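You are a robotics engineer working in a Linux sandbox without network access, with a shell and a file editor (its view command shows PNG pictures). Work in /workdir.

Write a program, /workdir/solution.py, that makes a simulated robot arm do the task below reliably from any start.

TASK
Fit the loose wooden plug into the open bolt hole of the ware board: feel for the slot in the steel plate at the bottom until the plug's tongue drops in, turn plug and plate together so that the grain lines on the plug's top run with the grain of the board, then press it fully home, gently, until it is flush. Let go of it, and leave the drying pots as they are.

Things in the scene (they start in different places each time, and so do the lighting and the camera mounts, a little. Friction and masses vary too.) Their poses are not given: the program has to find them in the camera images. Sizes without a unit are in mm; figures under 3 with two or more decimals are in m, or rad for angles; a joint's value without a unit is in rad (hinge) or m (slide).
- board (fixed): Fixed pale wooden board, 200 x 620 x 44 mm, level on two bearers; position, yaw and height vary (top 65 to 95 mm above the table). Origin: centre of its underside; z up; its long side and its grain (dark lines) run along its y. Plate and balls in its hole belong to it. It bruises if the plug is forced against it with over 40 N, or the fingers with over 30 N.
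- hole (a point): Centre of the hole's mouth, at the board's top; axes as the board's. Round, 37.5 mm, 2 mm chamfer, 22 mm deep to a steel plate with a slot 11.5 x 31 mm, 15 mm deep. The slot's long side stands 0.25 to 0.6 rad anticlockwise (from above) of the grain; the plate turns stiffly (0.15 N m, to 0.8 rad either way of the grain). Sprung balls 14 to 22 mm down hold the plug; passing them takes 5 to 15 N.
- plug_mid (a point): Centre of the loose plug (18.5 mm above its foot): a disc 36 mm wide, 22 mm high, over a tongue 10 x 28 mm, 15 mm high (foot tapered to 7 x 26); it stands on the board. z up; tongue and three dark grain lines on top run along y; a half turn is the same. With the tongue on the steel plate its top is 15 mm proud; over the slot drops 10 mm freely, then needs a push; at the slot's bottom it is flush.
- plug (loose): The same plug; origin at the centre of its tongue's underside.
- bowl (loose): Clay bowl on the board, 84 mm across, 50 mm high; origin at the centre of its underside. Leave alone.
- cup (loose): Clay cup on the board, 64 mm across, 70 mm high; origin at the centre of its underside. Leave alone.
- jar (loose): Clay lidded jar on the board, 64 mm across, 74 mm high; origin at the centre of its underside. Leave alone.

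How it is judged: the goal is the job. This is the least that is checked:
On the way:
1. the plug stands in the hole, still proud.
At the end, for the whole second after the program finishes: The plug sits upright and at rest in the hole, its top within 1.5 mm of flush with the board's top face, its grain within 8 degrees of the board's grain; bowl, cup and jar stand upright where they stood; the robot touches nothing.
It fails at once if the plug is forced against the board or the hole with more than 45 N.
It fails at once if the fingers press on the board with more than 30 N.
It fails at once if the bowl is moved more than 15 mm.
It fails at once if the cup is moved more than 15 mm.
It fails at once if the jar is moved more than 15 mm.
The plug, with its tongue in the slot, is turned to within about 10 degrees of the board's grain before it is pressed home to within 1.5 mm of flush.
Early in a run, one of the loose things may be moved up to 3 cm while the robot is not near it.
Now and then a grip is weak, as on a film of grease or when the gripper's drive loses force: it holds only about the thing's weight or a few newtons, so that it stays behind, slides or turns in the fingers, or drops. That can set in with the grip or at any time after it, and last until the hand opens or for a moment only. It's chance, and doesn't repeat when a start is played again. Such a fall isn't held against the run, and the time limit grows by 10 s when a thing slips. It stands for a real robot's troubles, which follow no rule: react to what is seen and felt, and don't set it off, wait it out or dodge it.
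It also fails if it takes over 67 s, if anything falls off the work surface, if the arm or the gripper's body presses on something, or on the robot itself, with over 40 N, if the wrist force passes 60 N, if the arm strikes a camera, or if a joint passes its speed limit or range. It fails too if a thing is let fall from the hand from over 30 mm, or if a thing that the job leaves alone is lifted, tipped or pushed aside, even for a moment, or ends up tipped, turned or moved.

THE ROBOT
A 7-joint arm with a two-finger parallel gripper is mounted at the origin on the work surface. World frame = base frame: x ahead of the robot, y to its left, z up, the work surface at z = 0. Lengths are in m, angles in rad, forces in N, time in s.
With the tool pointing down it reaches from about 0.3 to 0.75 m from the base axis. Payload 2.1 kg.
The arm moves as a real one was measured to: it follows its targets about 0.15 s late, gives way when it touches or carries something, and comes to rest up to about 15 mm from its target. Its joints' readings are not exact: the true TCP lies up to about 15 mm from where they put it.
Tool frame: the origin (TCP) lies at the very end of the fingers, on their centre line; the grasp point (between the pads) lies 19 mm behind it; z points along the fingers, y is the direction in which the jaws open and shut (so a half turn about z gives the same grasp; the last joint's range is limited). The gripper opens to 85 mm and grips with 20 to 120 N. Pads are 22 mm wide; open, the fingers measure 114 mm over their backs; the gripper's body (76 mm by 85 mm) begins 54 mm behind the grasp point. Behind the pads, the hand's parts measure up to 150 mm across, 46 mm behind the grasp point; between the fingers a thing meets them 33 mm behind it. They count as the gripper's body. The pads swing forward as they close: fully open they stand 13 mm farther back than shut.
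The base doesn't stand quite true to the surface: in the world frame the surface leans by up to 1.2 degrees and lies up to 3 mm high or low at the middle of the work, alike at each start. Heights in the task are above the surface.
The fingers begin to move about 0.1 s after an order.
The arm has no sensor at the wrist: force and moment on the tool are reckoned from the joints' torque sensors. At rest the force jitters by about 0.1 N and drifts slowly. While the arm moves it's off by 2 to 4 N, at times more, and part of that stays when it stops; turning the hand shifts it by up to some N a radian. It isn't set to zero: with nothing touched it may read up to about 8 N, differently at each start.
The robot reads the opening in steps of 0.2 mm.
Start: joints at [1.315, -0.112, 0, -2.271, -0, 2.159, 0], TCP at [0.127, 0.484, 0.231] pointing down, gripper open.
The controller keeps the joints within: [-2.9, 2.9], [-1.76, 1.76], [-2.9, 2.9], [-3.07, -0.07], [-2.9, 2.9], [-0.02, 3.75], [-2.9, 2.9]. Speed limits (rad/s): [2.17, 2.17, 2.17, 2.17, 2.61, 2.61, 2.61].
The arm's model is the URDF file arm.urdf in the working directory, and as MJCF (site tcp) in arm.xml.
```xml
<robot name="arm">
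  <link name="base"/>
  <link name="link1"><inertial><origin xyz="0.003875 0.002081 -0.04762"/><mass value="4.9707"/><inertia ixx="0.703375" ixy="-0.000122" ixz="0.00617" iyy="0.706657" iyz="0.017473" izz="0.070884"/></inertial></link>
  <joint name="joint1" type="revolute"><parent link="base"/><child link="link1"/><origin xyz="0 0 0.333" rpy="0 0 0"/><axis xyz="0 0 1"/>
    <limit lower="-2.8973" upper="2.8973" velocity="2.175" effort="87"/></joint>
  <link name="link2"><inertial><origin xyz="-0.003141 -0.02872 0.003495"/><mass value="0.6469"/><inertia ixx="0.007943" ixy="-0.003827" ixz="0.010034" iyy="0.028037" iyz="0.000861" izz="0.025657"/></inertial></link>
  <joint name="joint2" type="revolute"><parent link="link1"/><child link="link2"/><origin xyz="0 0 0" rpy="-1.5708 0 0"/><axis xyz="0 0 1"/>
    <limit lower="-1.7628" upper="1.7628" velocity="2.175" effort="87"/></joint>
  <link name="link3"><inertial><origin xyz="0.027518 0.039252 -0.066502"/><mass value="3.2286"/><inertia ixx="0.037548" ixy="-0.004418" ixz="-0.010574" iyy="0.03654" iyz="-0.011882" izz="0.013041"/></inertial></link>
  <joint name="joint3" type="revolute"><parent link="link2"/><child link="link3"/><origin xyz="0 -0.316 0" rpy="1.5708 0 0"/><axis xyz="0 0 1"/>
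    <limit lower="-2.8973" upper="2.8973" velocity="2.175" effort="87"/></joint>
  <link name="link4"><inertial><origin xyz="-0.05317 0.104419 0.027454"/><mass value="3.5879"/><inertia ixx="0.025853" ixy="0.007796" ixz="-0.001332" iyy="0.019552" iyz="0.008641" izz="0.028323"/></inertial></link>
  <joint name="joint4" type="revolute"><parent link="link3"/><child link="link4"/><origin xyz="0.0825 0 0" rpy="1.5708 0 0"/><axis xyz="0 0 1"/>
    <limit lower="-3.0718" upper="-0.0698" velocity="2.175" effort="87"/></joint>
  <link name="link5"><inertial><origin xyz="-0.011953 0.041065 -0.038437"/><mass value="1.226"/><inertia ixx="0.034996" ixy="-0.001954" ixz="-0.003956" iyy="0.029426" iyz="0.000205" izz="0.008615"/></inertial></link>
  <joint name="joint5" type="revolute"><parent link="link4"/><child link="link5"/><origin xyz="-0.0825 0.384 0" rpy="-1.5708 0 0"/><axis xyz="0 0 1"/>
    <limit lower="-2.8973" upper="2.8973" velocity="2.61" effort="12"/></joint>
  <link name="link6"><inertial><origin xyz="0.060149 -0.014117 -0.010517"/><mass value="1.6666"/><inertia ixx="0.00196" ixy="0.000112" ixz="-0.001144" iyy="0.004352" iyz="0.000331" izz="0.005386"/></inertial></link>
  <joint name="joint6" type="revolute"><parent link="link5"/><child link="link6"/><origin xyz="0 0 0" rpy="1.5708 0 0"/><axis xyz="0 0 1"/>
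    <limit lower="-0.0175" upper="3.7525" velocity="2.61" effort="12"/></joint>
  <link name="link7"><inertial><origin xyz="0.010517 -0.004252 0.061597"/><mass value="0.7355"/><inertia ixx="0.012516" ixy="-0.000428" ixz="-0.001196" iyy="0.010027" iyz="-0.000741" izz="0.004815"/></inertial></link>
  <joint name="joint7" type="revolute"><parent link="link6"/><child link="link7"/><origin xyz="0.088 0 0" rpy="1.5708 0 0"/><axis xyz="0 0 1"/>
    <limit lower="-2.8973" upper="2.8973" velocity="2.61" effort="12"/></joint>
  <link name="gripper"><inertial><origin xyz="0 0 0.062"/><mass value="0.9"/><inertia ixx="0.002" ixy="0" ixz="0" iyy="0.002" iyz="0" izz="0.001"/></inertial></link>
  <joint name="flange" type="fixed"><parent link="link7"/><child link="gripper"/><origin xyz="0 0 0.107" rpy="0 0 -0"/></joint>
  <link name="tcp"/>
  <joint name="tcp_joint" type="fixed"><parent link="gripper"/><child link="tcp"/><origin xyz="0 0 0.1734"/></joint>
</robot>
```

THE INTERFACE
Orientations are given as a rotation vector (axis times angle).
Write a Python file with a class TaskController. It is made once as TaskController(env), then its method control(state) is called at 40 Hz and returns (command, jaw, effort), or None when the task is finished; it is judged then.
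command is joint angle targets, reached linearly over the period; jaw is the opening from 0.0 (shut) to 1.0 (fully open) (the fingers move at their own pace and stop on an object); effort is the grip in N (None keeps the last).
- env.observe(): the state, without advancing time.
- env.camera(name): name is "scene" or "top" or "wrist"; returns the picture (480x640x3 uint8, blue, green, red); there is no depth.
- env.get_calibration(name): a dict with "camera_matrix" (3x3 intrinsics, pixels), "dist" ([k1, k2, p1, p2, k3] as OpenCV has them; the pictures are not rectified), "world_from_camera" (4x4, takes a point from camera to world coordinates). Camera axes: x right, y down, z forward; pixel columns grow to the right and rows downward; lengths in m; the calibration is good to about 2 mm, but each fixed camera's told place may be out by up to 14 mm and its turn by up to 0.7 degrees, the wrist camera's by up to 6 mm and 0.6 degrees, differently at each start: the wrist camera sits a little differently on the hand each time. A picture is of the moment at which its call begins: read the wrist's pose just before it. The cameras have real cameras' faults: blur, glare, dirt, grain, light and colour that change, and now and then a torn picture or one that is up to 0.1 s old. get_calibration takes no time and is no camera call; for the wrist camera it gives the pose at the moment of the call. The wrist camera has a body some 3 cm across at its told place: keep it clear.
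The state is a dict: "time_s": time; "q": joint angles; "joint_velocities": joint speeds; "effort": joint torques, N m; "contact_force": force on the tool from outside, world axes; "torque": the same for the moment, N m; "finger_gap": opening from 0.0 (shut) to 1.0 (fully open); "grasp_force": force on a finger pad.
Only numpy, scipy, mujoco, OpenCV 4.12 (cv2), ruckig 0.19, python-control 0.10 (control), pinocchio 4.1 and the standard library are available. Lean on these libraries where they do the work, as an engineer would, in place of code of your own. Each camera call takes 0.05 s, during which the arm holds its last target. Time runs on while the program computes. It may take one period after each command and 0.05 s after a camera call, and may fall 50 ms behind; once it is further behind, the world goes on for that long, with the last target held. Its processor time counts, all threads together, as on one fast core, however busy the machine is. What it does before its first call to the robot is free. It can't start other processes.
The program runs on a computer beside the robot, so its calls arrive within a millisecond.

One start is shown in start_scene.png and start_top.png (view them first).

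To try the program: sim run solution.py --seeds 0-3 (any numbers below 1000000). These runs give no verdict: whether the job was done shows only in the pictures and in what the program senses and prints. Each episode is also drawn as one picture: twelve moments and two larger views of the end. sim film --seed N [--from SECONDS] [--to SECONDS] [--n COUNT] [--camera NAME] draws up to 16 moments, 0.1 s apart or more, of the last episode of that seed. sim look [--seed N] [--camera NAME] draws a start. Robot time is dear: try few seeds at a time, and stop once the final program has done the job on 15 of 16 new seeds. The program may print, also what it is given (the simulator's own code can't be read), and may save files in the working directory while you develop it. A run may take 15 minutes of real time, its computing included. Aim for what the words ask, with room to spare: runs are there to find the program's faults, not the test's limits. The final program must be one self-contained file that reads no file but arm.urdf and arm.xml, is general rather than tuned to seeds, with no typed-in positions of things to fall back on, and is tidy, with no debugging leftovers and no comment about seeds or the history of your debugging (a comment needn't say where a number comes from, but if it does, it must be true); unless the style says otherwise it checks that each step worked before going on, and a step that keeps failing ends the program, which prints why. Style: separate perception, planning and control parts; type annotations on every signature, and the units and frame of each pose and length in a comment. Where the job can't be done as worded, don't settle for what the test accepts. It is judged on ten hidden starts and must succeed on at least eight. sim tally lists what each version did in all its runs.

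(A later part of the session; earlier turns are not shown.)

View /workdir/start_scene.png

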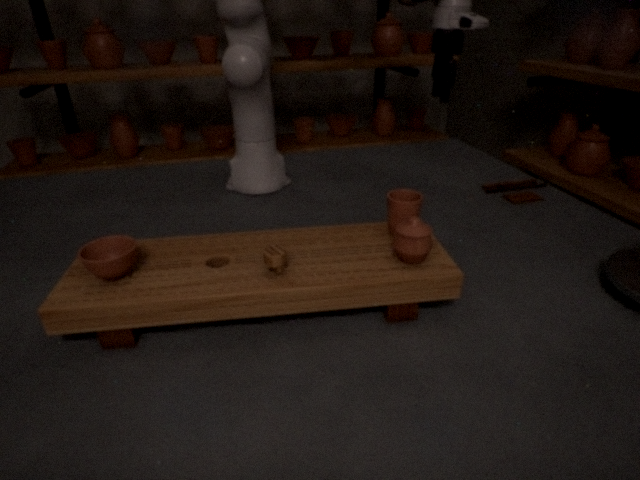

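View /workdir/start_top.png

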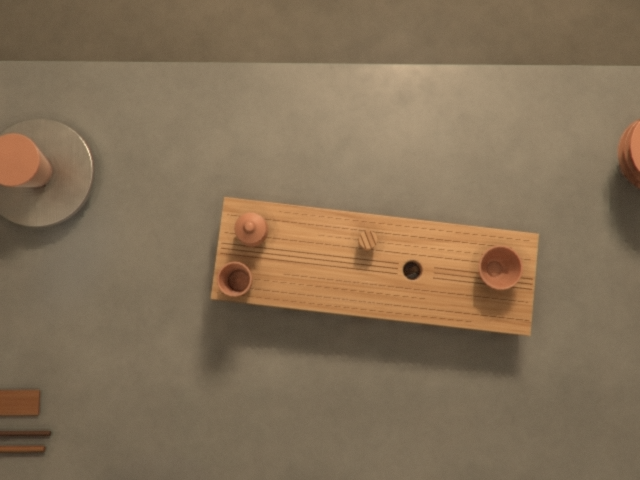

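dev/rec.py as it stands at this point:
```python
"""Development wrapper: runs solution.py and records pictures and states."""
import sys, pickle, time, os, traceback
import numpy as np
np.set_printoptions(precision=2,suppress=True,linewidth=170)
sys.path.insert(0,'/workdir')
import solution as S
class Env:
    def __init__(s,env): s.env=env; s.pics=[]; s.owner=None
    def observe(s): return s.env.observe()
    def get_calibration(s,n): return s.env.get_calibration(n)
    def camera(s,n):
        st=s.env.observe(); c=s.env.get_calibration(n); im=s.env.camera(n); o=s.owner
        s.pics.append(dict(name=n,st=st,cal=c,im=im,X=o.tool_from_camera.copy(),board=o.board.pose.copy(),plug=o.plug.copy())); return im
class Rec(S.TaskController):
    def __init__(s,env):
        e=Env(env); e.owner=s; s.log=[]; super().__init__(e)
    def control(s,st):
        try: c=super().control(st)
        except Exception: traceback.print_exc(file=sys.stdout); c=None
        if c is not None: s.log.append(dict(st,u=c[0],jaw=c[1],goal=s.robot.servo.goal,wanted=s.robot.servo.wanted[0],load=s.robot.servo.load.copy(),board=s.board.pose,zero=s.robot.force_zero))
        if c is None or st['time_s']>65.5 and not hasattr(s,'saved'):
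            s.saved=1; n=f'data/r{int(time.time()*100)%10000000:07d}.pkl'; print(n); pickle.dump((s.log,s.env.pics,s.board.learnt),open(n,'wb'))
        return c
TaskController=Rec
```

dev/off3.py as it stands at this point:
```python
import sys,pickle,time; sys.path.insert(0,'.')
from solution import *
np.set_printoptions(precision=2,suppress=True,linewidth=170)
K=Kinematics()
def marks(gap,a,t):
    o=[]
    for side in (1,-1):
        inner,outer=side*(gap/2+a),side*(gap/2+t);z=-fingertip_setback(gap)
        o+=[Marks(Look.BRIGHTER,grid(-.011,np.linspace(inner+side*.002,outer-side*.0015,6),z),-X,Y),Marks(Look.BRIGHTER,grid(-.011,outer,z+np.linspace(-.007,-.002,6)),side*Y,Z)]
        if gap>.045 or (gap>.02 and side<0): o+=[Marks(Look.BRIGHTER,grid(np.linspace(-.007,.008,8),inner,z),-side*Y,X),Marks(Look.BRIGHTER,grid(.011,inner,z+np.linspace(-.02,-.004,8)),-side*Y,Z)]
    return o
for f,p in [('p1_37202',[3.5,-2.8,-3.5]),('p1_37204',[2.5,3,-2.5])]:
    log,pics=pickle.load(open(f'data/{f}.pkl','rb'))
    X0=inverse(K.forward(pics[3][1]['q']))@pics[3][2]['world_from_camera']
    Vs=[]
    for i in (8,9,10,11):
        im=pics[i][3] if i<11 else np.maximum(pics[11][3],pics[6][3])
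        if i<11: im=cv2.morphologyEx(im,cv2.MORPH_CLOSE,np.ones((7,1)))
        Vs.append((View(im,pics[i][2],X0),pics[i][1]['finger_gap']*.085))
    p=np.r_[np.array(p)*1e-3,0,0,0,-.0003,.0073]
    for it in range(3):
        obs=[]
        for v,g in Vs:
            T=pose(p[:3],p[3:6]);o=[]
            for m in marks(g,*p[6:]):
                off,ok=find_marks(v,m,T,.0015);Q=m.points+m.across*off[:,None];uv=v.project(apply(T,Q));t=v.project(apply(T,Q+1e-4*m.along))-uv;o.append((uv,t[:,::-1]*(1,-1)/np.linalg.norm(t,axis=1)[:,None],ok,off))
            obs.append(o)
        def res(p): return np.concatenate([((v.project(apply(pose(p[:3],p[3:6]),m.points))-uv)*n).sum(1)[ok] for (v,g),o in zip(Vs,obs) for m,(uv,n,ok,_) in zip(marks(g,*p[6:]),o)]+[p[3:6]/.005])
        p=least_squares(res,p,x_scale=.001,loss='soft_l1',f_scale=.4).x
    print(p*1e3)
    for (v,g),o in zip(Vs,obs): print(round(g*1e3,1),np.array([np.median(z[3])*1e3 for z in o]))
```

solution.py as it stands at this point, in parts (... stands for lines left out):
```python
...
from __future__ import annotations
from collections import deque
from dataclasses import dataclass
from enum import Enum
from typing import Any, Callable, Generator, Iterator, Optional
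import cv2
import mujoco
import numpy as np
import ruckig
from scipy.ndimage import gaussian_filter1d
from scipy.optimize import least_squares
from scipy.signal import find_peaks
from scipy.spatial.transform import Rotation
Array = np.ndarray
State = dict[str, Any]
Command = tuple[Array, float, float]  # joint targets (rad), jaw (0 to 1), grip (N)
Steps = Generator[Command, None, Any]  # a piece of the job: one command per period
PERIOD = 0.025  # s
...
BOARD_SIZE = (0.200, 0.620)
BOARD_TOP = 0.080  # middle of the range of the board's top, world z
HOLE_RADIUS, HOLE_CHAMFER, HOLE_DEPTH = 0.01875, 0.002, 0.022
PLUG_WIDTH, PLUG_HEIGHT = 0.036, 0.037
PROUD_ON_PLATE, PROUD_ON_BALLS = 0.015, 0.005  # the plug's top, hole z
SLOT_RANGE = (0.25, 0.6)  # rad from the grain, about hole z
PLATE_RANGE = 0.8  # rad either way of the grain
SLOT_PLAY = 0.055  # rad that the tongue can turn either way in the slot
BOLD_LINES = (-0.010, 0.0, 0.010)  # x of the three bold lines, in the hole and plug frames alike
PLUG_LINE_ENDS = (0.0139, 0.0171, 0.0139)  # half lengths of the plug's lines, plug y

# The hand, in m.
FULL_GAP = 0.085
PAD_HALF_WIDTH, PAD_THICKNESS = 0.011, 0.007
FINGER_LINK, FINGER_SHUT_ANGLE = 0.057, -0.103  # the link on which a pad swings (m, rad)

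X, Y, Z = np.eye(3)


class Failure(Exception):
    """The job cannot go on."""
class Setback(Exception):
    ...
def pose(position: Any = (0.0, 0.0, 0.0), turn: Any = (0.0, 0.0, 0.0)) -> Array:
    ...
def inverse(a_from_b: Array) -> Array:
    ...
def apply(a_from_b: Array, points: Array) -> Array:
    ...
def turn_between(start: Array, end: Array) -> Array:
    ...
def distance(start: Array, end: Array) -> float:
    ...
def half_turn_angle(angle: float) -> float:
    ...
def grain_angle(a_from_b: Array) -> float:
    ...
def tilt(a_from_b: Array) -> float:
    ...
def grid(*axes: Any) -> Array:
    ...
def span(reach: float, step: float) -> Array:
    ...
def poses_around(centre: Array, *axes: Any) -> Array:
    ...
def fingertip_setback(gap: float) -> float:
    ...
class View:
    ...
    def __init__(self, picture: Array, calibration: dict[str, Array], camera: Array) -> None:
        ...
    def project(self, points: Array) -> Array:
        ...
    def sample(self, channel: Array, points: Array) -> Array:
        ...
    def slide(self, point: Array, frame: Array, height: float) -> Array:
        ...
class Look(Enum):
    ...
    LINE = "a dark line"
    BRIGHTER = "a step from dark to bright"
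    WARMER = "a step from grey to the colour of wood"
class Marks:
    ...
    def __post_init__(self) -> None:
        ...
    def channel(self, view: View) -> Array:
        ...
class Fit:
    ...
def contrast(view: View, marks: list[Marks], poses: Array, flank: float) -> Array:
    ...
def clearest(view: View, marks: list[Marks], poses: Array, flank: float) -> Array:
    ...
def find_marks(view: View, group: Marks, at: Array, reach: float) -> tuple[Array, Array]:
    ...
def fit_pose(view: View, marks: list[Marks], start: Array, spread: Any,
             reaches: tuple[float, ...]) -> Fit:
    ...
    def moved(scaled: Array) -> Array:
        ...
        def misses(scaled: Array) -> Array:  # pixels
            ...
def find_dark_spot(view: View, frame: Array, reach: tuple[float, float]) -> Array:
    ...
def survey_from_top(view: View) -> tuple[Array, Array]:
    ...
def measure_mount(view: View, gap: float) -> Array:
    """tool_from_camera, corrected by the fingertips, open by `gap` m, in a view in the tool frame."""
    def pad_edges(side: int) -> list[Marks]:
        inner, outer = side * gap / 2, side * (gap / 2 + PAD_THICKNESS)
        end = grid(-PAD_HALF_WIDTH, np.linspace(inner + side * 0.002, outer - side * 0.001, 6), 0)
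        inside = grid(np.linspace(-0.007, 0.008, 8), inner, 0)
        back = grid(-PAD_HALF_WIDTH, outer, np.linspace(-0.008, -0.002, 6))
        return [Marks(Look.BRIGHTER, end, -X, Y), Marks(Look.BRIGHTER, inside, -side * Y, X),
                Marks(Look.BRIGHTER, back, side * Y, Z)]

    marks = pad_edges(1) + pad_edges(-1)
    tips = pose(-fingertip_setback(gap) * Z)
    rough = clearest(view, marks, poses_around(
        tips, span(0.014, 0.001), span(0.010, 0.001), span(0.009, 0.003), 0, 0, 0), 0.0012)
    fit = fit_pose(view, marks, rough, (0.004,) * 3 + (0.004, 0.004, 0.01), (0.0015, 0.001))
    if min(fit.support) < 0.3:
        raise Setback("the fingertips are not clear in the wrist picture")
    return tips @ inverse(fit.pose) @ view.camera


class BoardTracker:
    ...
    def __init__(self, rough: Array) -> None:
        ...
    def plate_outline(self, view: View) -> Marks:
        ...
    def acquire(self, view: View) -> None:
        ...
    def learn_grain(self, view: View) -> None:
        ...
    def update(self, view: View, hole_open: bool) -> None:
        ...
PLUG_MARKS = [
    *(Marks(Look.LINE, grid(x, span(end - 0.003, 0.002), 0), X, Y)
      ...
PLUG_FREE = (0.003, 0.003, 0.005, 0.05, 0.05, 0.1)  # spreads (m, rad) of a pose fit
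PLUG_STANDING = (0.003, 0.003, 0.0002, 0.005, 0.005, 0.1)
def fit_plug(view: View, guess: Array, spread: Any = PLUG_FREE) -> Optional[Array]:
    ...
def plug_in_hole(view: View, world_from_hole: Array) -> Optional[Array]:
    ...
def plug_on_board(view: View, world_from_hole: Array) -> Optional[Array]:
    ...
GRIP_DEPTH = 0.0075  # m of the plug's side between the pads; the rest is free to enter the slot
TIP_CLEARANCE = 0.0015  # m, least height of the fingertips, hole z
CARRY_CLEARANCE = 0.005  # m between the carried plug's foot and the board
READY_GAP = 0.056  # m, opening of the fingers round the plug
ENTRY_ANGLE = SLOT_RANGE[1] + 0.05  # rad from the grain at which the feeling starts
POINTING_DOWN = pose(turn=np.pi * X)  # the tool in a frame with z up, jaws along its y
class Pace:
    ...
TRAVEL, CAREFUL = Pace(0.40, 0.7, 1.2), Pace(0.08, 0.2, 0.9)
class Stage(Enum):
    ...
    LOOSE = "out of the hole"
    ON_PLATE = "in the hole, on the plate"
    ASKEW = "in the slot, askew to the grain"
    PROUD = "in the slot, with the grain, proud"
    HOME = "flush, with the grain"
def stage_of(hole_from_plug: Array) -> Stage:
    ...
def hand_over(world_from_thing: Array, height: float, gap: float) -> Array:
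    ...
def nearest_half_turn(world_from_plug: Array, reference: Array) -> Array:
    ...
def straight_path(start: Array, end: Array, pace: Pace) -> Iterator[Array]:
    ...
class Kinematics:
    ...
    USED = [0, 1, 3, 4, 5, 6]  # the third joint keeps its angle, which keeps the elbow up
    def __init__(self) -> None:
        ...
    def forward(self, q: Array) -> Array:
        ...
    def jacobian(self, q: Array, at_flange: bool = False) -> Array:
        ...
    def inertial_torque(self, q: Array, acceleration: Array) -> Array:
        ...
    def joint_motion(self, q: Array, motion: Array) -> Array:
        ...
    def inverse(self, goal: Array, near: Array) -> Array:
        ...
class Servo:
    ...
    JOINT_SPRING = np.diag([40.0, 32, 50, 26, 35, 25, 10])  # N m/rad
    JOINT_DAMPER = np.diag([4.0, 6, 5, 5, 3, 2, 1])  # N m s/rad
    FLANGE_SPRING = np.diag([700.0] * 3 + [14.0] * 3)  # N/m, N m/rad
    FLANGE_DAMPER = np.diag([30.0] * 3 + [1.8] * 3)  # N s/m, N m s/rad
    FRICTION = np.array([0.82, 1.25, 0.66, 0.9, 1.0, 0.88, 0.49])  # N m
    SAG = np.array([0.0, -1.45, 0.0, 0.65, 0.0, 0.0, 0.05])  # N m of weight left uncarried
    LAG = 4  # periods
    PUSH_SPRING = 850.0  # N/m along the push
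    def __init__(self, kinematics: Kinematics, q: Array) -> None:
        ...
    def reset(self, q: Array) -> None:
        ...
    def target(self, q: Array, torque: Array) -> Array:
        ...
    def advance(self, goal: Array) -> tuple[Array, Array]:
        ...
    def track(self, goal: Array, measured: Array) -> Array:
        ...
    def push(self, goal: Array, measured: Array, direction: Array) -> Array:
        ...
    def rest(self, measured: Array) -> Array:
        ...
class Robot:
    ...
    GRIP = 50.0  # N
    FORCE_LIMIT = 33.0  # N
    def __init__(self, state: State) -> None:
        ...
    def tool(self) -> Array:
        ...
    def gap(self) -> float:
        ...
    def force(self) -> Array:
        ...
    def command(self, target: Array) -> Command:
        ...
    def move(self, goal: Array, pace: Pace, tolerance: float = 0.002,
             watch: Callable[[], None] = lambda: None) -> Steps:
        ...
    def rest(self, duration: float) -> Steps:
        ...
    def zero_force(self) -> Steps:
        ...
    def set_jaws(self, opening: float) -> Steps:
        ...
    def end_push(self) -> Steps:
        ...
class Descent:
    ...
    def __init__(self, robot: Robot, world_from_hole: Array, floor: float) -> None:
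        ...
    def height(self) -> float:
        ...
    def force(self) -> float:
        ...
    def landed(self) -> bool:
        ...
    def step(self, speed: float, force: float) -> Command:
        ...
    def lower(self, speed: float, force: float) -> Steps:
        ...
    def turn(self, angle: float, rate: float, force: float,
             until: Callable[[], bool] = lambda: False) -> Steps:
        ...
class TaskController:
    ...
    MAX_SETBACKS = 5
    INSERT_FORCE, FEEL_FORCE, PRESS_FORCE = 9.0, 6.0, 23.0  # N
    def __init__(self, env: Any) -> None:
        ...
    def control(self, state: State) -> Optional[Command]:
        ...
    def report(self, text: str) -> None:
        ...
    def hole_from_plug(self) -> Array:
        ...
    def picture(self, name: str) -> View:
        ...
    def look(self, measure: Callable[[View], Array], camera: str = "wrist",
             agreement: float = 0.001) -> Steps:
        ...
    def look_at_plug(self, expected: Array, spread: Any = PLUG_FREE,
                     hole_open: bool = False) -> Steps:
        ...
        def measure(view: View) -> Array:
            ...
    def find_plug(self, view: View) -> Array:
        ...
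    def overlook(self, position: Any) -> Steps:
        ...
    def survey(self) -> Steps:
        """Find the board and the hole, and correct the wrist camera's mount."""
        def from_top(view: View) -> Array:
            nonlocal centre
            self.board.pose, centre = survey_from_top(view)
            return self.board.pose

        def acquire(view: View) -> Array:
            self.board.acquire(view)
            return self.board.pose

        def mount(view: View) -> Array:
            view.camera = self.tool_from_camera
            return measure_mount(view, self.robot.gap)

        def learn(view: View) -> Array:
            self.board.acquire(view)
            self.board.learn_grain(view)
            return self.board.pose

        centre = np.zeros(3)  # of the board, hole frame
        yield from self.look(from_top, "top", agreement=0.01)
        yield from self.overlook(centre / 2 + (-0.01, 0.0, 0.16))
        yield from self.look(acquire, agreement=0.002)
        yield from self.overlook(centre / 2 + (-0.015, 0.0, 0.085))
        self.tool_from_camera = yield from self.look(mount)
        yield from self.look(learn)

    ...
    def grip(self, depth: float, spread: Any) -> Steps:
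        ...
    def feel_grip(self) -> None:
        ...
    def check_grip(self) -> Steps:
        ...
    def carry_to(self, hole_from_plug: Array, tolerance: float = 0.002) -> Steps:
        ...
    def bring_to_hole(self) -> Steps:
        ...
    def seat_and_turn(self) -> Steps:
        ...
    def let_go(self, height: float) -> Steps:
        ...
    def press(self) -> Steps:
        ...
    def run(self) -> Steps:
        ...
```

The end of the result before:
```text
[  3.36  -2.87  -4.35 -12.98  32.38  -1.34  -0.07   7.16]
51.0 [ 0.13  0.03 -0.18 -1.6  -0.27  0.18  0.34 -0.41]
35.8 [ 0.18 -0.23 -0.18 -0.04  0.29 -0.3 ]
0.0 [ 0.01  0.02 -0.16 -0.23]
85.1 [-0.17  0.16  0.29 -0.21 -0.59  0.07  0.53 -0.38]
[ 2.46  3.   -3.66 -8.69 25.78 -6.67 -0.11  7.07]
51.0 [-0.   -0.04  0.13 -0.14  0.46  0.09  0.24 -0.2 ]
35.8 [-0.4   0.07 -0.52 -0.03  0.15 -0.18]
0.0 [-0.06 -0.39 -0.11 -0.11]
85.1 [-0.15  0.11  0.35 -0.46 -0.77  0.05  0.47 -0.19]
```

```bash
cd /workdir; sed -i 's|p\[3:6\]/.005|p[3:6]/[.0001,.0001,.002]|; s|,Marks(Look.BRIGHTER,grid(.011,inner,z+np.linspace(-.02,-.004,8)),-side\*Y,Z)||' dev/off3.py; python dev/off3.py; sed -i 's|for i in (8,9,10,11)|for i in (11,)|; s|p\[3:6\]/\[.0001,.0001,.002\]|p[3:6]/[.0001,.0001,.002],[(p[6]+.0002)*1e5]|' dev/off3.py; python dev/off3.py
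```

```text
[ 2.8  -2.84 -4.94 -0.    0.   -3.98 -0.54  7.04]
51.0 [ 0.06 -0.06 -0.38 -0.06  0.21  0.07]
35.8 [ 0.07 -0.28 -0.09 -0.01 -0.03]
0.0 [-0.01  0.08 -0.18 -0.12]
85.1 [0.02 0.02 0.03 0.08 0.38 0.38]
[ 1.82  2.97 -4.63 -0.    0.   -5.33 -0.61  6.91]
51.0 [-0.04 -0.07 -0.28  0.78  0.05  0.05]
35.8 [-0.4   0.09 -0.32 -0.07 -0.11]
0.0 [-0.04 -0.21 -0.05 -0.06]
85.1 [-0.01  0.03  0.09 -0.01  0.23  0.47]
[ 3.68 -2.97 -3.43 -0.    0.   -5.15 -0.2   7.76]
85.1 [ 0.03 -0.15 -0.09 -0.03  0.25  0.18]
[ 3.03  2.88 -2.61 -0.    0.   -5.35 -0.2   7.81]
85.1 [-0.   -0.13 -0.12 -0.03  0.16  0.15]
```

```bash
cd /workdir; python - <<'E'
s=open('solution.py').read()
s=s.replace('''PAD_HALF_WIDTH, PAD_THICKNESS = 0.011, 0.007
''','''PAD_HALF_WIDTH = 0.011
PAD_FACES = (-0.0004, 0.0074)  # a pad's inner and outer outline beyond half the opening, tool y
''')
s=s.replace('inner, outer = side * gap / 2, side * (gap / 2 + PAD_THICKNESS)','inner, outer = side * (gap / 2 + np.array(PAD_FACES))')
s=s.replace("(0.004,) * 3 + (0.004, 0.004, 0.01), (0.0015, 0.001))","(0.004,) * 3 + (0.0005, 0.0005, 0.005), (0.0015, 0.001))")
s=s.replace('''        def mount(view: View) -> Array:
            view.camera = self.tool_from_camera
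            return measure_mount(view, self.robot.gap)
''','''        def mount(view: View) -> Array:
            # The brighter of two pictures taken apart keeps the fingers and loses the grain.
            view.light = np.maximum(view.light, beside.light)
            view.camera = self.tool_from_camera
            return measure_mount(view, self.robot.gap)
''')
s=s.replace('''        yield from self.overlook(centre / 2 + (-0.015, 0.0, 0.085))
''','''        yield from self.overlook(centre / 2 + (-0.021, 0.0, 0.085))
        beside = self.picture("wrist")
        yield from self.overlook(centre / 2 + (-0.015, 0.0, 0.085))
''')
s=s.replace('''        self.tool_from_camera = yield from self.look(mount)
''','''        self.tool_from_camera = yield from self.look(mount, agreement=0.0005)
''')
open('solution.py','w').write(s)
E
OMP_NUM_THREADS=1 python dev/off1.py
cat > dev/touch.py <<'E'
import sys; sys.path.insert(0,'/workdir/dev')
from rec import *
from solution import *
class TaskController(Rec):
    def survey(s):
        X0=s.tool_from_camera
        yield from super().survey()
        print('mount',(s.tool_from_camera-X0)[:3,3]*1e3)
        r=s.robot
        def upd(v): s.board.update(v,False); return s.board.pose
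        r.opening=0
        for p in [(.04,-.01)]:
            yield from r.move(hand_over(s.board.pose@pose((*p,0)),.012,0),TRAVEL)
            yield from s.look(upd)
            yield from r.zero_force()
            D=Descent(r,s.board.pose,-.02)
            yield from D.lower(.012,6)
            h=D.height;f=D.force
            for i in range(2):
                upd(s.picture('wrist')); h2=(inverse(s.board.pose)@r.tool)[2,3]
            print('touch',h*1e3,h2*1e3,f)
            yield from r.end_push()
            yield from r.move(pose(.02*Z)@r.servo.goal,TRAVEL)
        T=pose(h2*Z)@s.tool_from_camera; s.board.pose=r.tool@T@inverse(s.tool_from_camera)@inverse(r.tool)@s.board.pose; s.tool_from_camera=T
        yield from s.overlook((-.015,.04,.085))
E
```

```text
   [survey_from_top 0.029] [553.7  -97.21  80.  ] [  0.     0.   -22.72] [ 2. 68. -0.]
SETBACK the fingertips are not clear in the wrist picture
   [measure_mount 0.036] SETBACK the fingertips are not clear in the wrist picture
   [measure_mount 0.037] SETBACK the fingertips are not clear in the wrist picture
   [measure_mount 0.036]    [measure_mount 0.034] 8 [-3.59  3.07  3.6 ] [ 0.   -0.    0.11]
SETBACK the fingertips are not clear in the wrist picture
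   [measure_mount 0.034]    [measure_mount 0.036] 11 [-3.2   2.82  3.93] [ 0.   -0.    0.51]
   [acquire 0.123] [ 558.69 -112.43   72.61] [ -0.53  -1.42 -22.13]
   [acquire 0.114] [ 558.12 -111.06   72.05] [ -0.52  -1.24 -22.02]
   [learn_grain 0.004] [array([-85.8, -70.8, -63. , -52. , -36. ,  30.8,  46.8,  65.8,  83.8]), array([-10.,   0.,  10.]), array([-10.,   0.,  10.])] [np.float64(-200.0), np.float64(-41.04369439011498), np.float64(28.131126211608837)]
   [update 0.037] 3 [ 558.77 -112.46   72.53] [ -0.53  -1.32 -22.13]   [plug_on_board 0.097]    [plug_in_hole 0.051] [ 27.81 152.87  36.65] [-0.92  0.02 38.97] None
   [update 0.035] 4 [ 558.12 -111.07   72.02] [ -0.52  -1.24 -22.02]   [plug_on_board 0.090]    [plug_in_hole 0.052] [ 27.79 153.06  36.44] [-0.98 -0.16 38.94] None
   [update 0.038] 5 [ 558.56 -109.18   73.05] [ -0.37  -1.13 -21.99]   [plug_on_board 0.092]    [plug_in_hole 0.056] [ 28.09 152.95  36.02] [-0.96 -0.12 39.02] None
   [update 0.037] 6 [ 559.54 -109.83   71.92] [  0.05  -1.53 -22.02]   [plug_on_board 0.095]    [plug_in_hole 0.052] [ 27.56 152.56  37.73] [-0.07  0.78 39.49] None
   [update 0.037] 7 [ 558.43 -108.51   72.42] [ -0.37  -1.09 -21.99]   [plug_on_board 0.091]    [plug_in_hole 0.052] [ 28.98 153.11  35.37] [-0.3  -0.07 39.39] None
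   [update 0.037] 8 [ 556.69 -110.59   71.24] [ -0.63  -1.06 -21.97]   [plug_on_board 0.145]    [plug_in_hole 0.055] None None
   [update 0.039] 9 [ 556.21 -109.4    71.15] [ -0.57  -1.07 -21.9 ]   [plug_on_board 0.128]    [plug_in_hole 0.052] None None
   [update 0.035] 10 [ 556.23 -109.42   70.97] [ -0.57  -1.12 -21.9 ]   [plug_on_board 0.132]    [plug_in_hole 0.055] None None
   [update 0.037] 11 [ 556.17 -109.47   70.95] [ -0.58  -1.04 -21.9 ]   [plug_on_board 0.118]    [plug_in_hole 0.053] None None
   [survey_from_top 0.012] [576.96  26.01  80.  ] [ 0.    0.   20.43] [ 2. 68. -0.]
   [measure_mount 0.036] 5 [-2.69 -3.    3.21] [ 0.   -0.    0.21]
   [measure_mount 0.035] 6 [-2.73 -3.    3.11] [ 0.   -0.    0.27]
   [measure_mount 0.035] 7 [-2.76 -3.05  3.07] [ 0.   -0.    0.26]
SETBACK the fingertips are not clear in the wrist picture
   [measure_mount 0.038] SETBACK the fingertips are not clear in the wrist picture
   [measure_mount 0.036]    [measure_mount 0.037] 11 [-2.7  -3.    3.32] [ 0.   -0.    0.24]
   [acquire 0.143] [603.19  -0.18  77.67] [-0.84 -1.02 20.9 ]
   [acquire 0.124] [602.16   0.68  76.91] [-0.85 -0.97 20.98]
   [learn_grain 0.004] [array([-85.6, -70.6, -51.8, -36. ,  30.8,  46.8,  65.8,  83.8]), array([-10.,   0.,  10.]), array([-10.,   0.,  10.])] [np.float64(-200.0), np.float64(-40.691443343855404), np.float64(28.30397702805688)]
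   [update 0.037] 3 [603.25  -0.29  77.53] [-0.82 -1.02 20.9 ]   [plug_on_board 0.090]    [plug_in_hole 0.054] [-16.96 118.84  36.16] [  0.29   0.37 -15.5 ] None
   [update 0.035] 4 [602.15   0.68  76.9 ] [-0.82 -1.01 20.98]   [plug_on_board 0.092]    [plug_in_hole 0.058] [-16.94 118.83  36.03] [  0.35   0.18 -15.51] None
   [update 0.037] 5 [601.95   2.71  77.78] [-0.69 -1.13 21.03]   [plug_on_board 0.093]    [plug_in_hole 0.056] [-16.81 118.8   36.22] [  0.08   0.4  -15.53] None
   [update 0.038] 6 [603.04   2.16  76.76] [-0.41 -1.11 20.99]   [plug_on_board 0.092]    [plug_in_hole 0.054] [-16.97 118.96  36.2 ] [  0.77   0.01 -15.46] None
   [update 0.037] 7 [602.02   3.53  77.71] [-0.86 -1.12 21.06]   [plug_on_board 0.121]    [plug_in_hole 0.054] None None
   [update 0.040] 8 [599.1    2.39  75.8 ] [-0.87 -1.24 21.05]   [plug_on_board 0.094]    [plug_in_hole 0.059] [-16.47 116.04  35.85] [  0.12   0.15 -15.58] None
   [update 0.039] 9 [599.5    0.39  75.23] [-0.84 -1.14 21.12]   [plug_on_board 0.119]    [plug_in_hole 0.056] None None
   [update 0.038] 10 [599.52   0.33  75.3 ] [-0.84 -1.1  21.12]   [plug_on_board 0.127]    [plug_in_hole 0.055] None None
   [update 0.035] 11 [599.49   0.27  75.2 ] [-0.85 -1.11 21.11]   [plug_on_board 0.105]    [plug_in_hole 0.053] [-16.89 118.71  36.81] [  0.18   1.1  -15.6 ] None
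   [survey_from_top 0.009] ('[553.7  -97.21  80.  ] [  0.     0.   -22.72]', array([ 2., 68., -0.]))
   [survey_from_top 0.009] ('[591.08   1.36  80.  ] [ 0.    0.   20.87]', array([ 2., 68., -0.]))
   [survey_from_top 0.009] ('[532.69 -94.32  80.  ] [  0.     0.   -20.51]', array([-0., 68., -0.]))
   [survey_from_top 0.010] ('[ 561.91 -138.53   80.  ] [0.   0.   1.59]', array([-4., 68., -0.]))
   [survey_from_top 0.009] ('[567.66 -83.49  80.  ] [  0.     0.   -20.76]', array([ 2., 70., -0.]))
   [survey_from_top 0.009] ('[589.24 -19.69  80.  ] [ 0.    0.   -9.97]', array([ 2., 68., -0.]))
   [survey_from_top 0.009] ('[556.93 -94.5   80.  ] [ 0.    0.   -7.02]', array([ 2., 72., -0.]))
   [survey_from_top 0.010] ('[566.26 -28.44  80.  ] [  0.     0.   -14.68]', array([-2., 66., -0.]))
   [survey_from_top 0.010] ('[ 547.99 -118.59   80.  ] [ 0.    0.   -7.57]', array([-4., 70., -0.]))
```

```bash
cd /workdir; sim run dev/touch.py --seeds 0
```

```text
seed 0: ran (7.37 s, 0.24 s of it while the program computed)
  peaks (forces smoothed over 0.04 s; joint_speed as a share of its limit): {'wrist_N': 1.3, 'joint_speed': 0.46}
  printed:
      6.1 s  giving up: the fingertips are not clear in the wrist picture
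    data/r2435014.pkl
seed 0 drawn, picture: /workdir/pics/film_4_0.png
1 run
```

```bash
cd /workdir; cat > dev/off2.py <<'E'
import sys,pickle,time; sys.path.insert(0,'.')
import solution as S
from solution import *
np.set_printoptions(precision=2,suppress=True,linewidth=170)
K=Kinematics();orig=S.fit_pose;Z_=[]
def fp(view,marks,start,*a):
    f=orig(view,marks,start,*a);print(np.array(f.support),(start[:3,3])*1e3,f.pose[:3,3]*1e3,np.array([(np.median(find_marks(view,g,f.pose,.0015)[0])*1e3) for g in marks]))
    big=cv2.resize(cv2.cvtColor(np.clip(view.light,0,255).astype(np.uint8),cv2.COLOR_GRAY2BGR)[310:430,170:580],None,fx=4,fy=4,interpolation=cv2.INTER_CUBIC)
    for T,col in ((start,(0,0,255)),(f.pose,(0,255,0))):
      for g in marks:
        for p in view.project(apply(T,g.points)): cv2.circle(big,tuple(((p-(170,310))*4+1.5).astype(int)),2,col,-1)
    Z_.append(big);return f
S.fit_pose=fp
for f in sys.argv[1:]:
    log,pics,_=pickle.load(open(f,'rb'))
    for i in (5,6):
        p=pics[i];v=View(p['im'],p['cal'],p['X']);v.light=np.maximum(v.light,View(pics[4]['im'],p['cal'],p['X']).light)
        try: measure_mount(v,p['st']['finger_gap']*.085)
        except Setback: pass
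cv2.imwrite('m.png',np.vstack(Z_))
E
python dev/off2.py data/r2435014.pkl
```

View /workdir/m.png

```text
[1.   1.   1.   0.33 0.25 1.  ] [  7.    -1.   -13.06] [  7.28  -1.39 -11.84] [ 0.05  0.29  0.14  1.26 -0.39 -0.09]
[1.   1.   1.   0.33 0.25 1.  ] [  7.    -1.   -13.06] [  7.23  -1.41 -11.92] [ 0.05  0.28  0.14  1.26 -0.74 -0.09]
```

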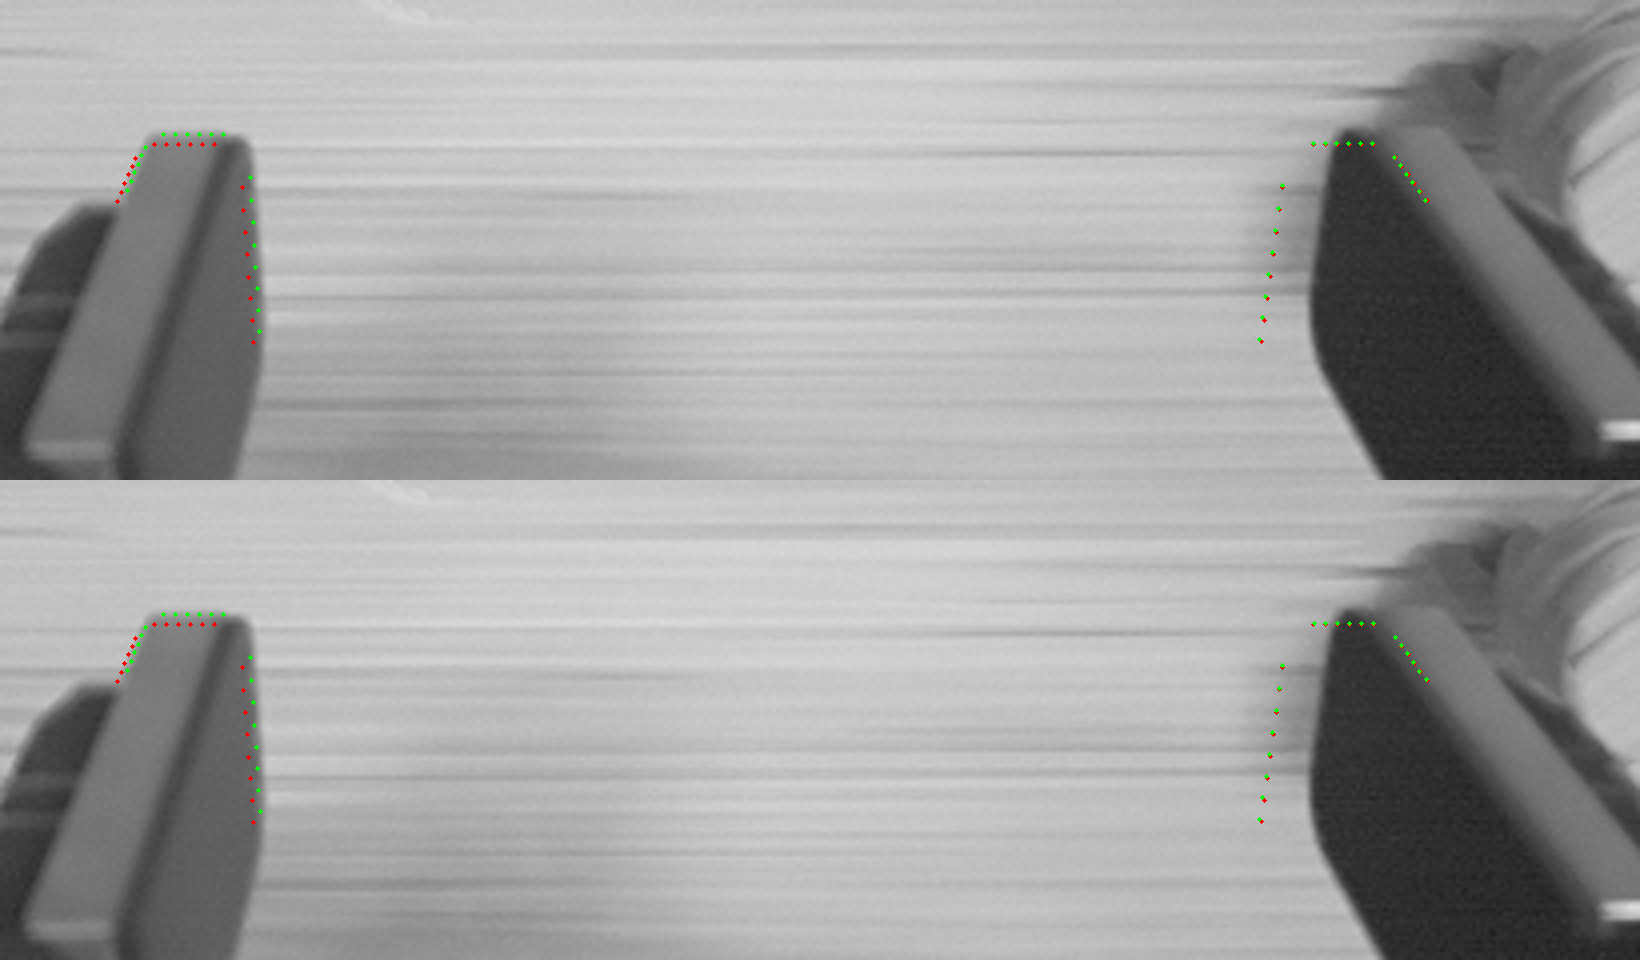

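```bash
cd /workdir; python - <<'E'
s=open('solution.py').read()
s=s.replace('''            # The brighter of two pictures taken apart keeps the fingers and loses the grain.
            view.light = np.maximum(view.light, beside.light)
''','''            # Of pictures taken at different places, only the fingers are dark in all.
            view.light = np.max([view.light] + [other.light for other in others], axis=0)
''')
s=s.replace('''        yield from self.overlook(centre / 2 + (-0.021, 0.0, 0.085))
        beside = self.picture("wrist")
        yield from self.overlook(centre / 2 + (-0.015, 0.0, 0.085))
''','''        others = [self.picture("wrist")]
        yield from self.overlook((-0.021, 0.0, 0.085))
        others.append(self.picture("wrist"))
        yield from self.overlook(0.8 * centre[1] * Y + (-0.015, 0.0, 0.085))
''')
open('solution.py','w').write(s)
E
sim run dev/touch.py --seeds 0
```

```text
seed 0: ran (7.97 s, 0.22 s of it while the program computed)
  peaks (forces smoothed over 0.04 s; joint_speed as a share of its limit): {'wrist_N': 1.27, 'joint_speed': 0.46}
  printed:
      6.7 s  giving up: the fingertips are not clear in the wrist picture
    data/r2437989.pkl
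seed 0 drawn, picture: /workdir/pics/film_5_0.png
1 run
```

```bash
cd /workdir; sed -i "s|for i in (5,6):|for i in (6,7):|; s|v.light=np.maximum(v.light,View(pics\[4\]\['im'\],p\['cal'\],p\['X'\]).light)|v.light=np.max([View(pics[k]['im'],p['cal'],p['X']).light for k in (4,5,i)],0)|" dev/off2.py; python dev/off2.py data/r2437989.pkl
```

View /workdir/m.png

```text
[1.   1.   1.   1.   0.25 1.  ] [  2.    -3.   -19.06] [  3.03  -2.97 -17.56] [-0.02 -0.03 -0.04  0.03  0.5   0.06]
[1.   1.   1.   1.   0.25 1.  ] [  2.    -3.   -19.06] [  3.03  -2.97 -17.55] [-0.02 -0.03 -0.04  0.02  0.49  0.06]
```

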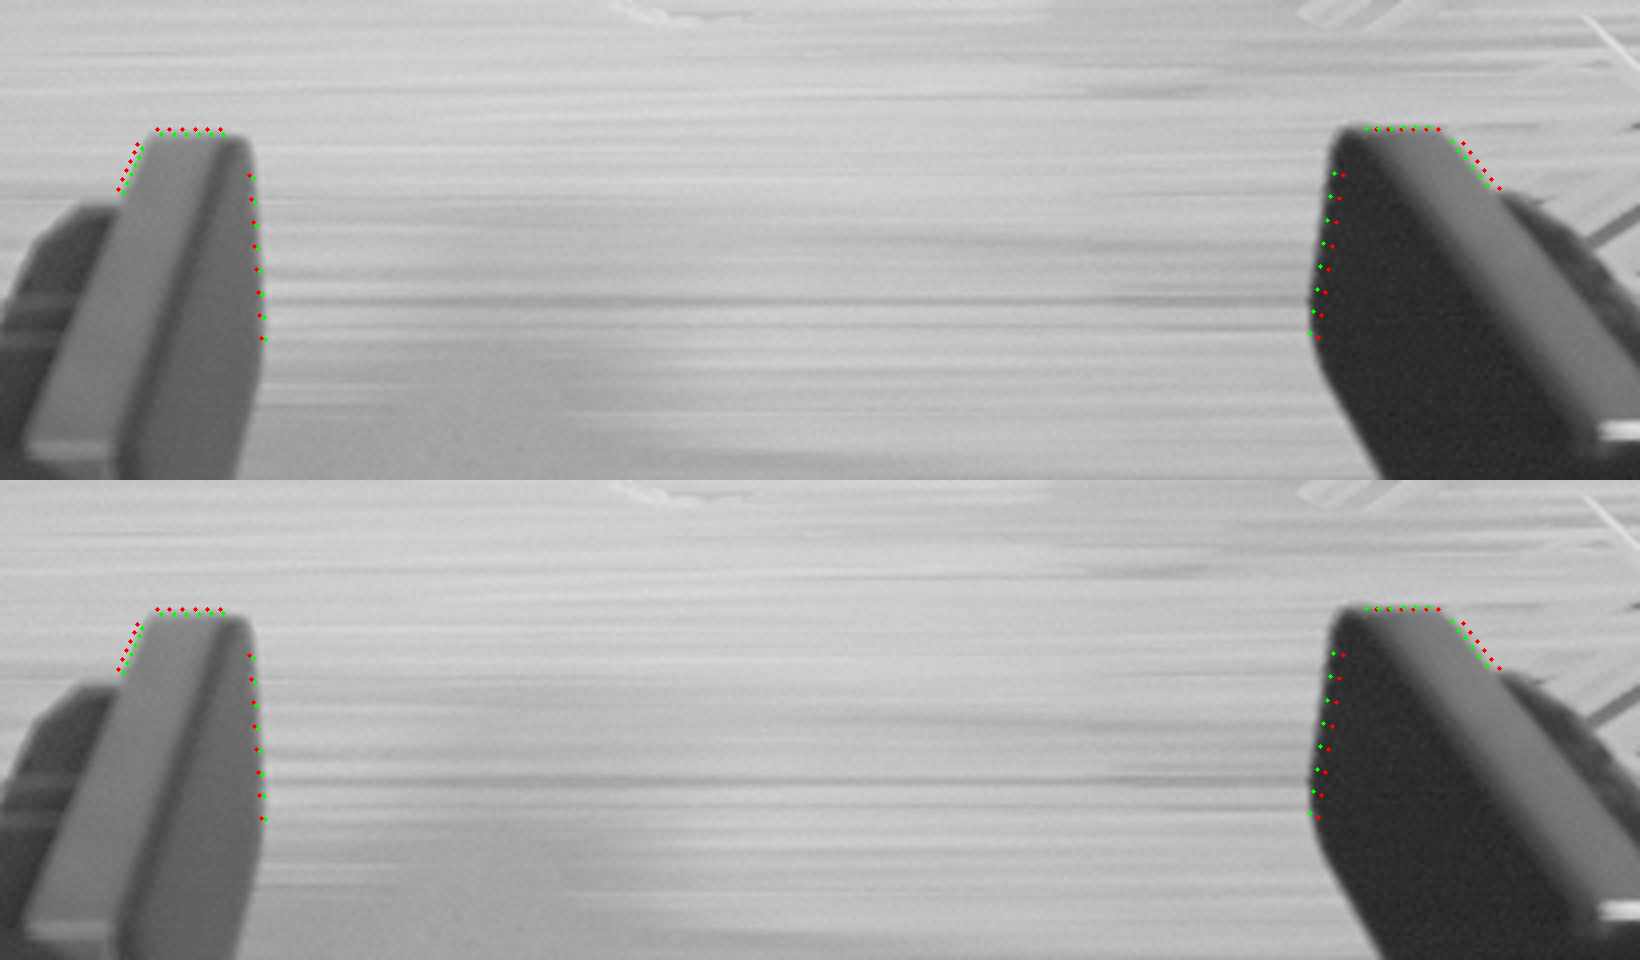

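```bash
cd /workdir; python - <<'E'
s=open('dev/off3.py').read()
a=s.index('def marks');b=s.index('for f,p in')
s=s[:a]+'''EYE=np.array([-.0847,.0119,-.1426])
def edge(P,u,v,r):
    P=P.reshape(-1,3)-r*(u+v);al=np.cross(u,v);n=np.cross(al,P.mean(0)-EYE);n*=np.sign(n@(u+v))/np.linalg.norm(n);return P+r*n
def marks(gap,a,t,r):
    o=[]
    for side in (1,-1):
        inner,outer=side*(gap/2+a),side*(gap/2+t);z=-fingertip_setback(gap)
        o+=[Marks(Look.BRIGHTER,edge(grid(-.011,np.linspace(inner+side*.002,outer-side*.002,6),z),-X,Z,r),-X,Y),Marks(Look.BRIGHTER,edge(grid(-.011,outer,z+np.linspace(-.007,-.003,6)),-X,side*Y,r),side*Y,Z)]
        if gap>.045 or (gap>.02 and side<0): o+=[Marks(Look.BRIGHTER,edge(grid(np.linspace(-.007,.008,8),inner,z),-side*Y,Z,r),-side*Y,X),Marks(Look.BRIGHTER,edge(grid(.011,inner,z+np.linspace(-.02,-.004,8)),X,-side*Y,r),-side*Y,Z)][:1+(side<0)]
    return o
'''+s[b:]
s=s.replace('for i in (11,)','for i in eval(sys.argv[1])').replace('-.0003,.0073]','-.0003,.0073,.001]').replace(',[(p[6]+.0002)*1e5]',',[(p[6]+.0002)*1e3]')
open('dev/off3.py','w').write(s)
E
python dev/off3.py 8,9,10,11; python dev/off3.py 11,
```

```text
[ 1.81 -2.9  -5.12 -0.    0.   -5.29 -0.89  7.25  2.01]
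51.0 [ 0.05 -0.02 -0.65 -0.15  0.17  0.35 -0.18]
35.8 [ 0.02 -0.32 -0.18 -0.02  0.14 -0.22]
0.0 [-0.13 -0.07 -0.25 -0.16]
85.1 [ 0.09  0.12  0.05  0.02  0.32  0.9  -0.03]
[ 1.18  2.93 -4.62 -0.    0.   -7.29 -0.72  7.04  1.38]
51.0 [-0.06 -0.   -0.27  0.65  0.07  0.29 -0.16]
35.8 [-0.5   0.02 -0.44 -0.05  0.07 -0.24]
0.0 [-0.12 -0.29 -0.14 -0.12]
85.1 [ 0.04  0.17  0.27 -0.16  0.2   0.84 -0.04]
[14.33 -4.97 13.32 -0.    0.   -5.33  5.64 14.31 -0.93]
85.1 [ 0.03 -0.11 -0.09 -0.05  0.21  0.17 -0.02]
[ 4.22  2.69  0.94 -0.    0.   -5.87  0.42  9.56  2.15]
85.1 [ 0.01 -0.17 -0.13 -0.08  0.22  0.22 -0.02]
```

```bash
cd /workdir; sed -i 's/PAD_FACES = (-0.0004, 0.0074)/PAD_FACES = (-0.0005, 0.0075)/; s/    if min(fit.support) < 0.3:/    if np.mean(fit.support) < 0.75:/' solution.py; python dev/off2.py data/r2437989.pkl; sim run dev/touch.py --seeds 0
```

```text
[1.   1.   1.   1.   0.88 1.  ] [  4.    -3.   -16.06] [  3.31  -2.84 -17.11] [ 0.   -0.09 -0.15  0.01  0.06  0.32]
[1.   1.   1.   1.   0.88 1.  ] [  4.    -3.   -16.06] [  3.31  -2.84 -17.12] [ 0.   -0.09 -0.16  0.    0.06  0.31]
seed 0: stopped at 65.52 s: the program stopped with an error, or used up its computing time (65.52 s, 2.44 s of it while the program computed)
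  peaks (forces smoothed over 0.04 s; joint_speed as a share of its limit): {'wrist_N': 7.75, 'joint_speed': 0.46}
  printed:
    Traceback (most recent call last):
      File "/workdir/dev/rec.py", line 22, in control
        s.saved=1; n=f'data/r{int(time.time()*100)%10000000:07d}.pkl'; print(n); pickle.dump((s.log,s.env.pics,s.board.learnt),open(n,'wb'))
                                                                                 ~~~~~~~~~~~^^^^^^^^^^^^^^^^^^^^^^^^^^^^^^^^^^^^^^^^^^^^^^^^
    OSError: [Errno 27] File too large
    mount [-3.39  2.33  4.06]
    touch 1.2456171288083158 1.5538461541116515 7.378026231870339
     13.1 s  the plug is out of the hole [ 27.15 152.33  36.85] 39.5
     19.1 s  setback: the plug is not where it should be
     21.4 s  the plug is out of the hole [ 27.82 153.48  36.85] 39.6
     27.4 s  setback: the plug has left the fingers
     29.6 s  the plug is out of the hole [ 27.25 153.39  38.17] 44.3
     34.9 s  setback: the plug is not where it should be
     37.4 s  the plug is out of the hole [ 28.32 153.25  37.73] 44.2
     44.5 s  setback: the plug is not where it should be
     46.8 s  the plug is out of the hole [ 29.56 152.82  36.82] 44.3
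     53.0 s  setback: the plug is not where it should be
     55.4 s  the plug is out of the hole [ 30.6  151.66  37.09] 44.6
     62.4 s  slip [ 0.42 -0.53  0.68] [-1.56 -0.58 -1.21]
     65.3 s  slip [-0.43 -0.25  0.82] [ 0.25  0.56 -0.31]
     65.3 s  over hole [ 1.68  1.39 43.33]
    data/r2449398.pkl
seed 0 drawn, picture: /workdir/pics/film_6_0.png
1 run
```

```bash
cd /workdir; ls -la data; sim film --seed 0 --from 15 --to 28 --n 16 --camera wrist
```

```text
total 107340
drwxr-xr-x 2 agent agent     4096 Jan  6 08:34 .
drwxr-xr-x 7 agent agent     4096 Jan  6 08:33 ..
-rw-r--r-- 1 agent agent     3128 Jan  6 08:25 T.pkl
-rw-r--r-- 1 agent agent 11522084 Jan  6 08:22 p1_37202.pkl
-rw-r--r-- 1 agent agent 11522084 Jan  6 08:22 p1_37204.pkl
-rw-r--r-- 1 agent agent  9399440 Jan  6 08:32 r2435014.pkl
-rw-r--r-- 1 agent agent 10340846 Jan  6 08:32 r2437989.pkl
-rw-r--r-- 1 agent agent 67108864 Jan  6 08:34 r2449398.pkl
picture: /workdir/pics/part_0_0.png
```

View /workdir/pics/part_0_0.png

```bash
cd /workdir; cat > dev/salv.py <<'E'
import pickle,io,sys
sys.path.insert(0,'.')
class U(pickle._Unpickler): pass
u=U(open('data/r2449398.pkl','rb'))
try: u.load()
except Exception as e: print(type(e))
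ds=[o for o in u.memo.values() if isinstance(o,dict)]
log=[o for o in ds if 'u' in o];pics=[o for o in ds if 'im' in o and 'plug' in o];print(len(log),len(pics))
pickle.dump((log,pics,None),open('data/a.pkl','wb'))
print([round(p['st']['time_s'],1) for p in pics])
E
python dev/salv.py; rm data/r2449398.pkl
```

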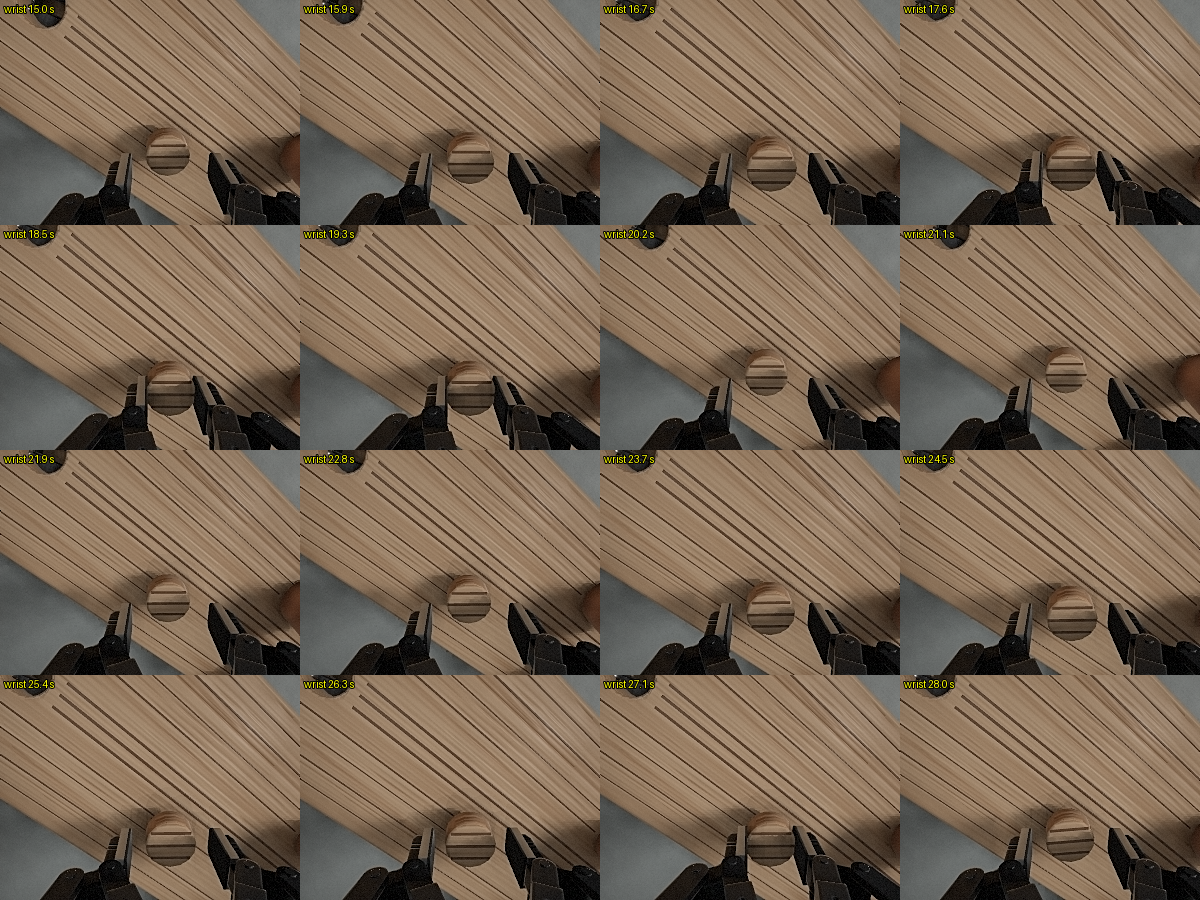

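```text
<class 'EOFError'>
2358 70
[0.2, 0.3, 3.3, 3.5, 3.6, 4.8, 6.3, 6.4, 6.6, 6.8, 8.4, 8.5, 10.4, 10.4, 12.8, 13.1, 15.3, 15.3, 17.3, 17.3, 18.7, 18.8, 18.9, 19.0, 19.0, 21.1, 21.4, 23.0, 23.1, 25.0, 25.1, 26.1, 26.1, 29.4, 29.6, 30.9, 30.9, 32.9, 32.9, 34.5, 34.6, 34.6, 34.7, 34.8, 37.2, 37.4, 38.7, 38.7, 40.7, 40.7, 42.1, 42.2, 44.2, 44.2, 44.3, 44.4, 44.5, 46.5, 46.8, 47.9, 48.0, 49.5, 49.6, 50.6, 50.6, 52.6, 52.7, 52.7, 52.8, 52.9]
```

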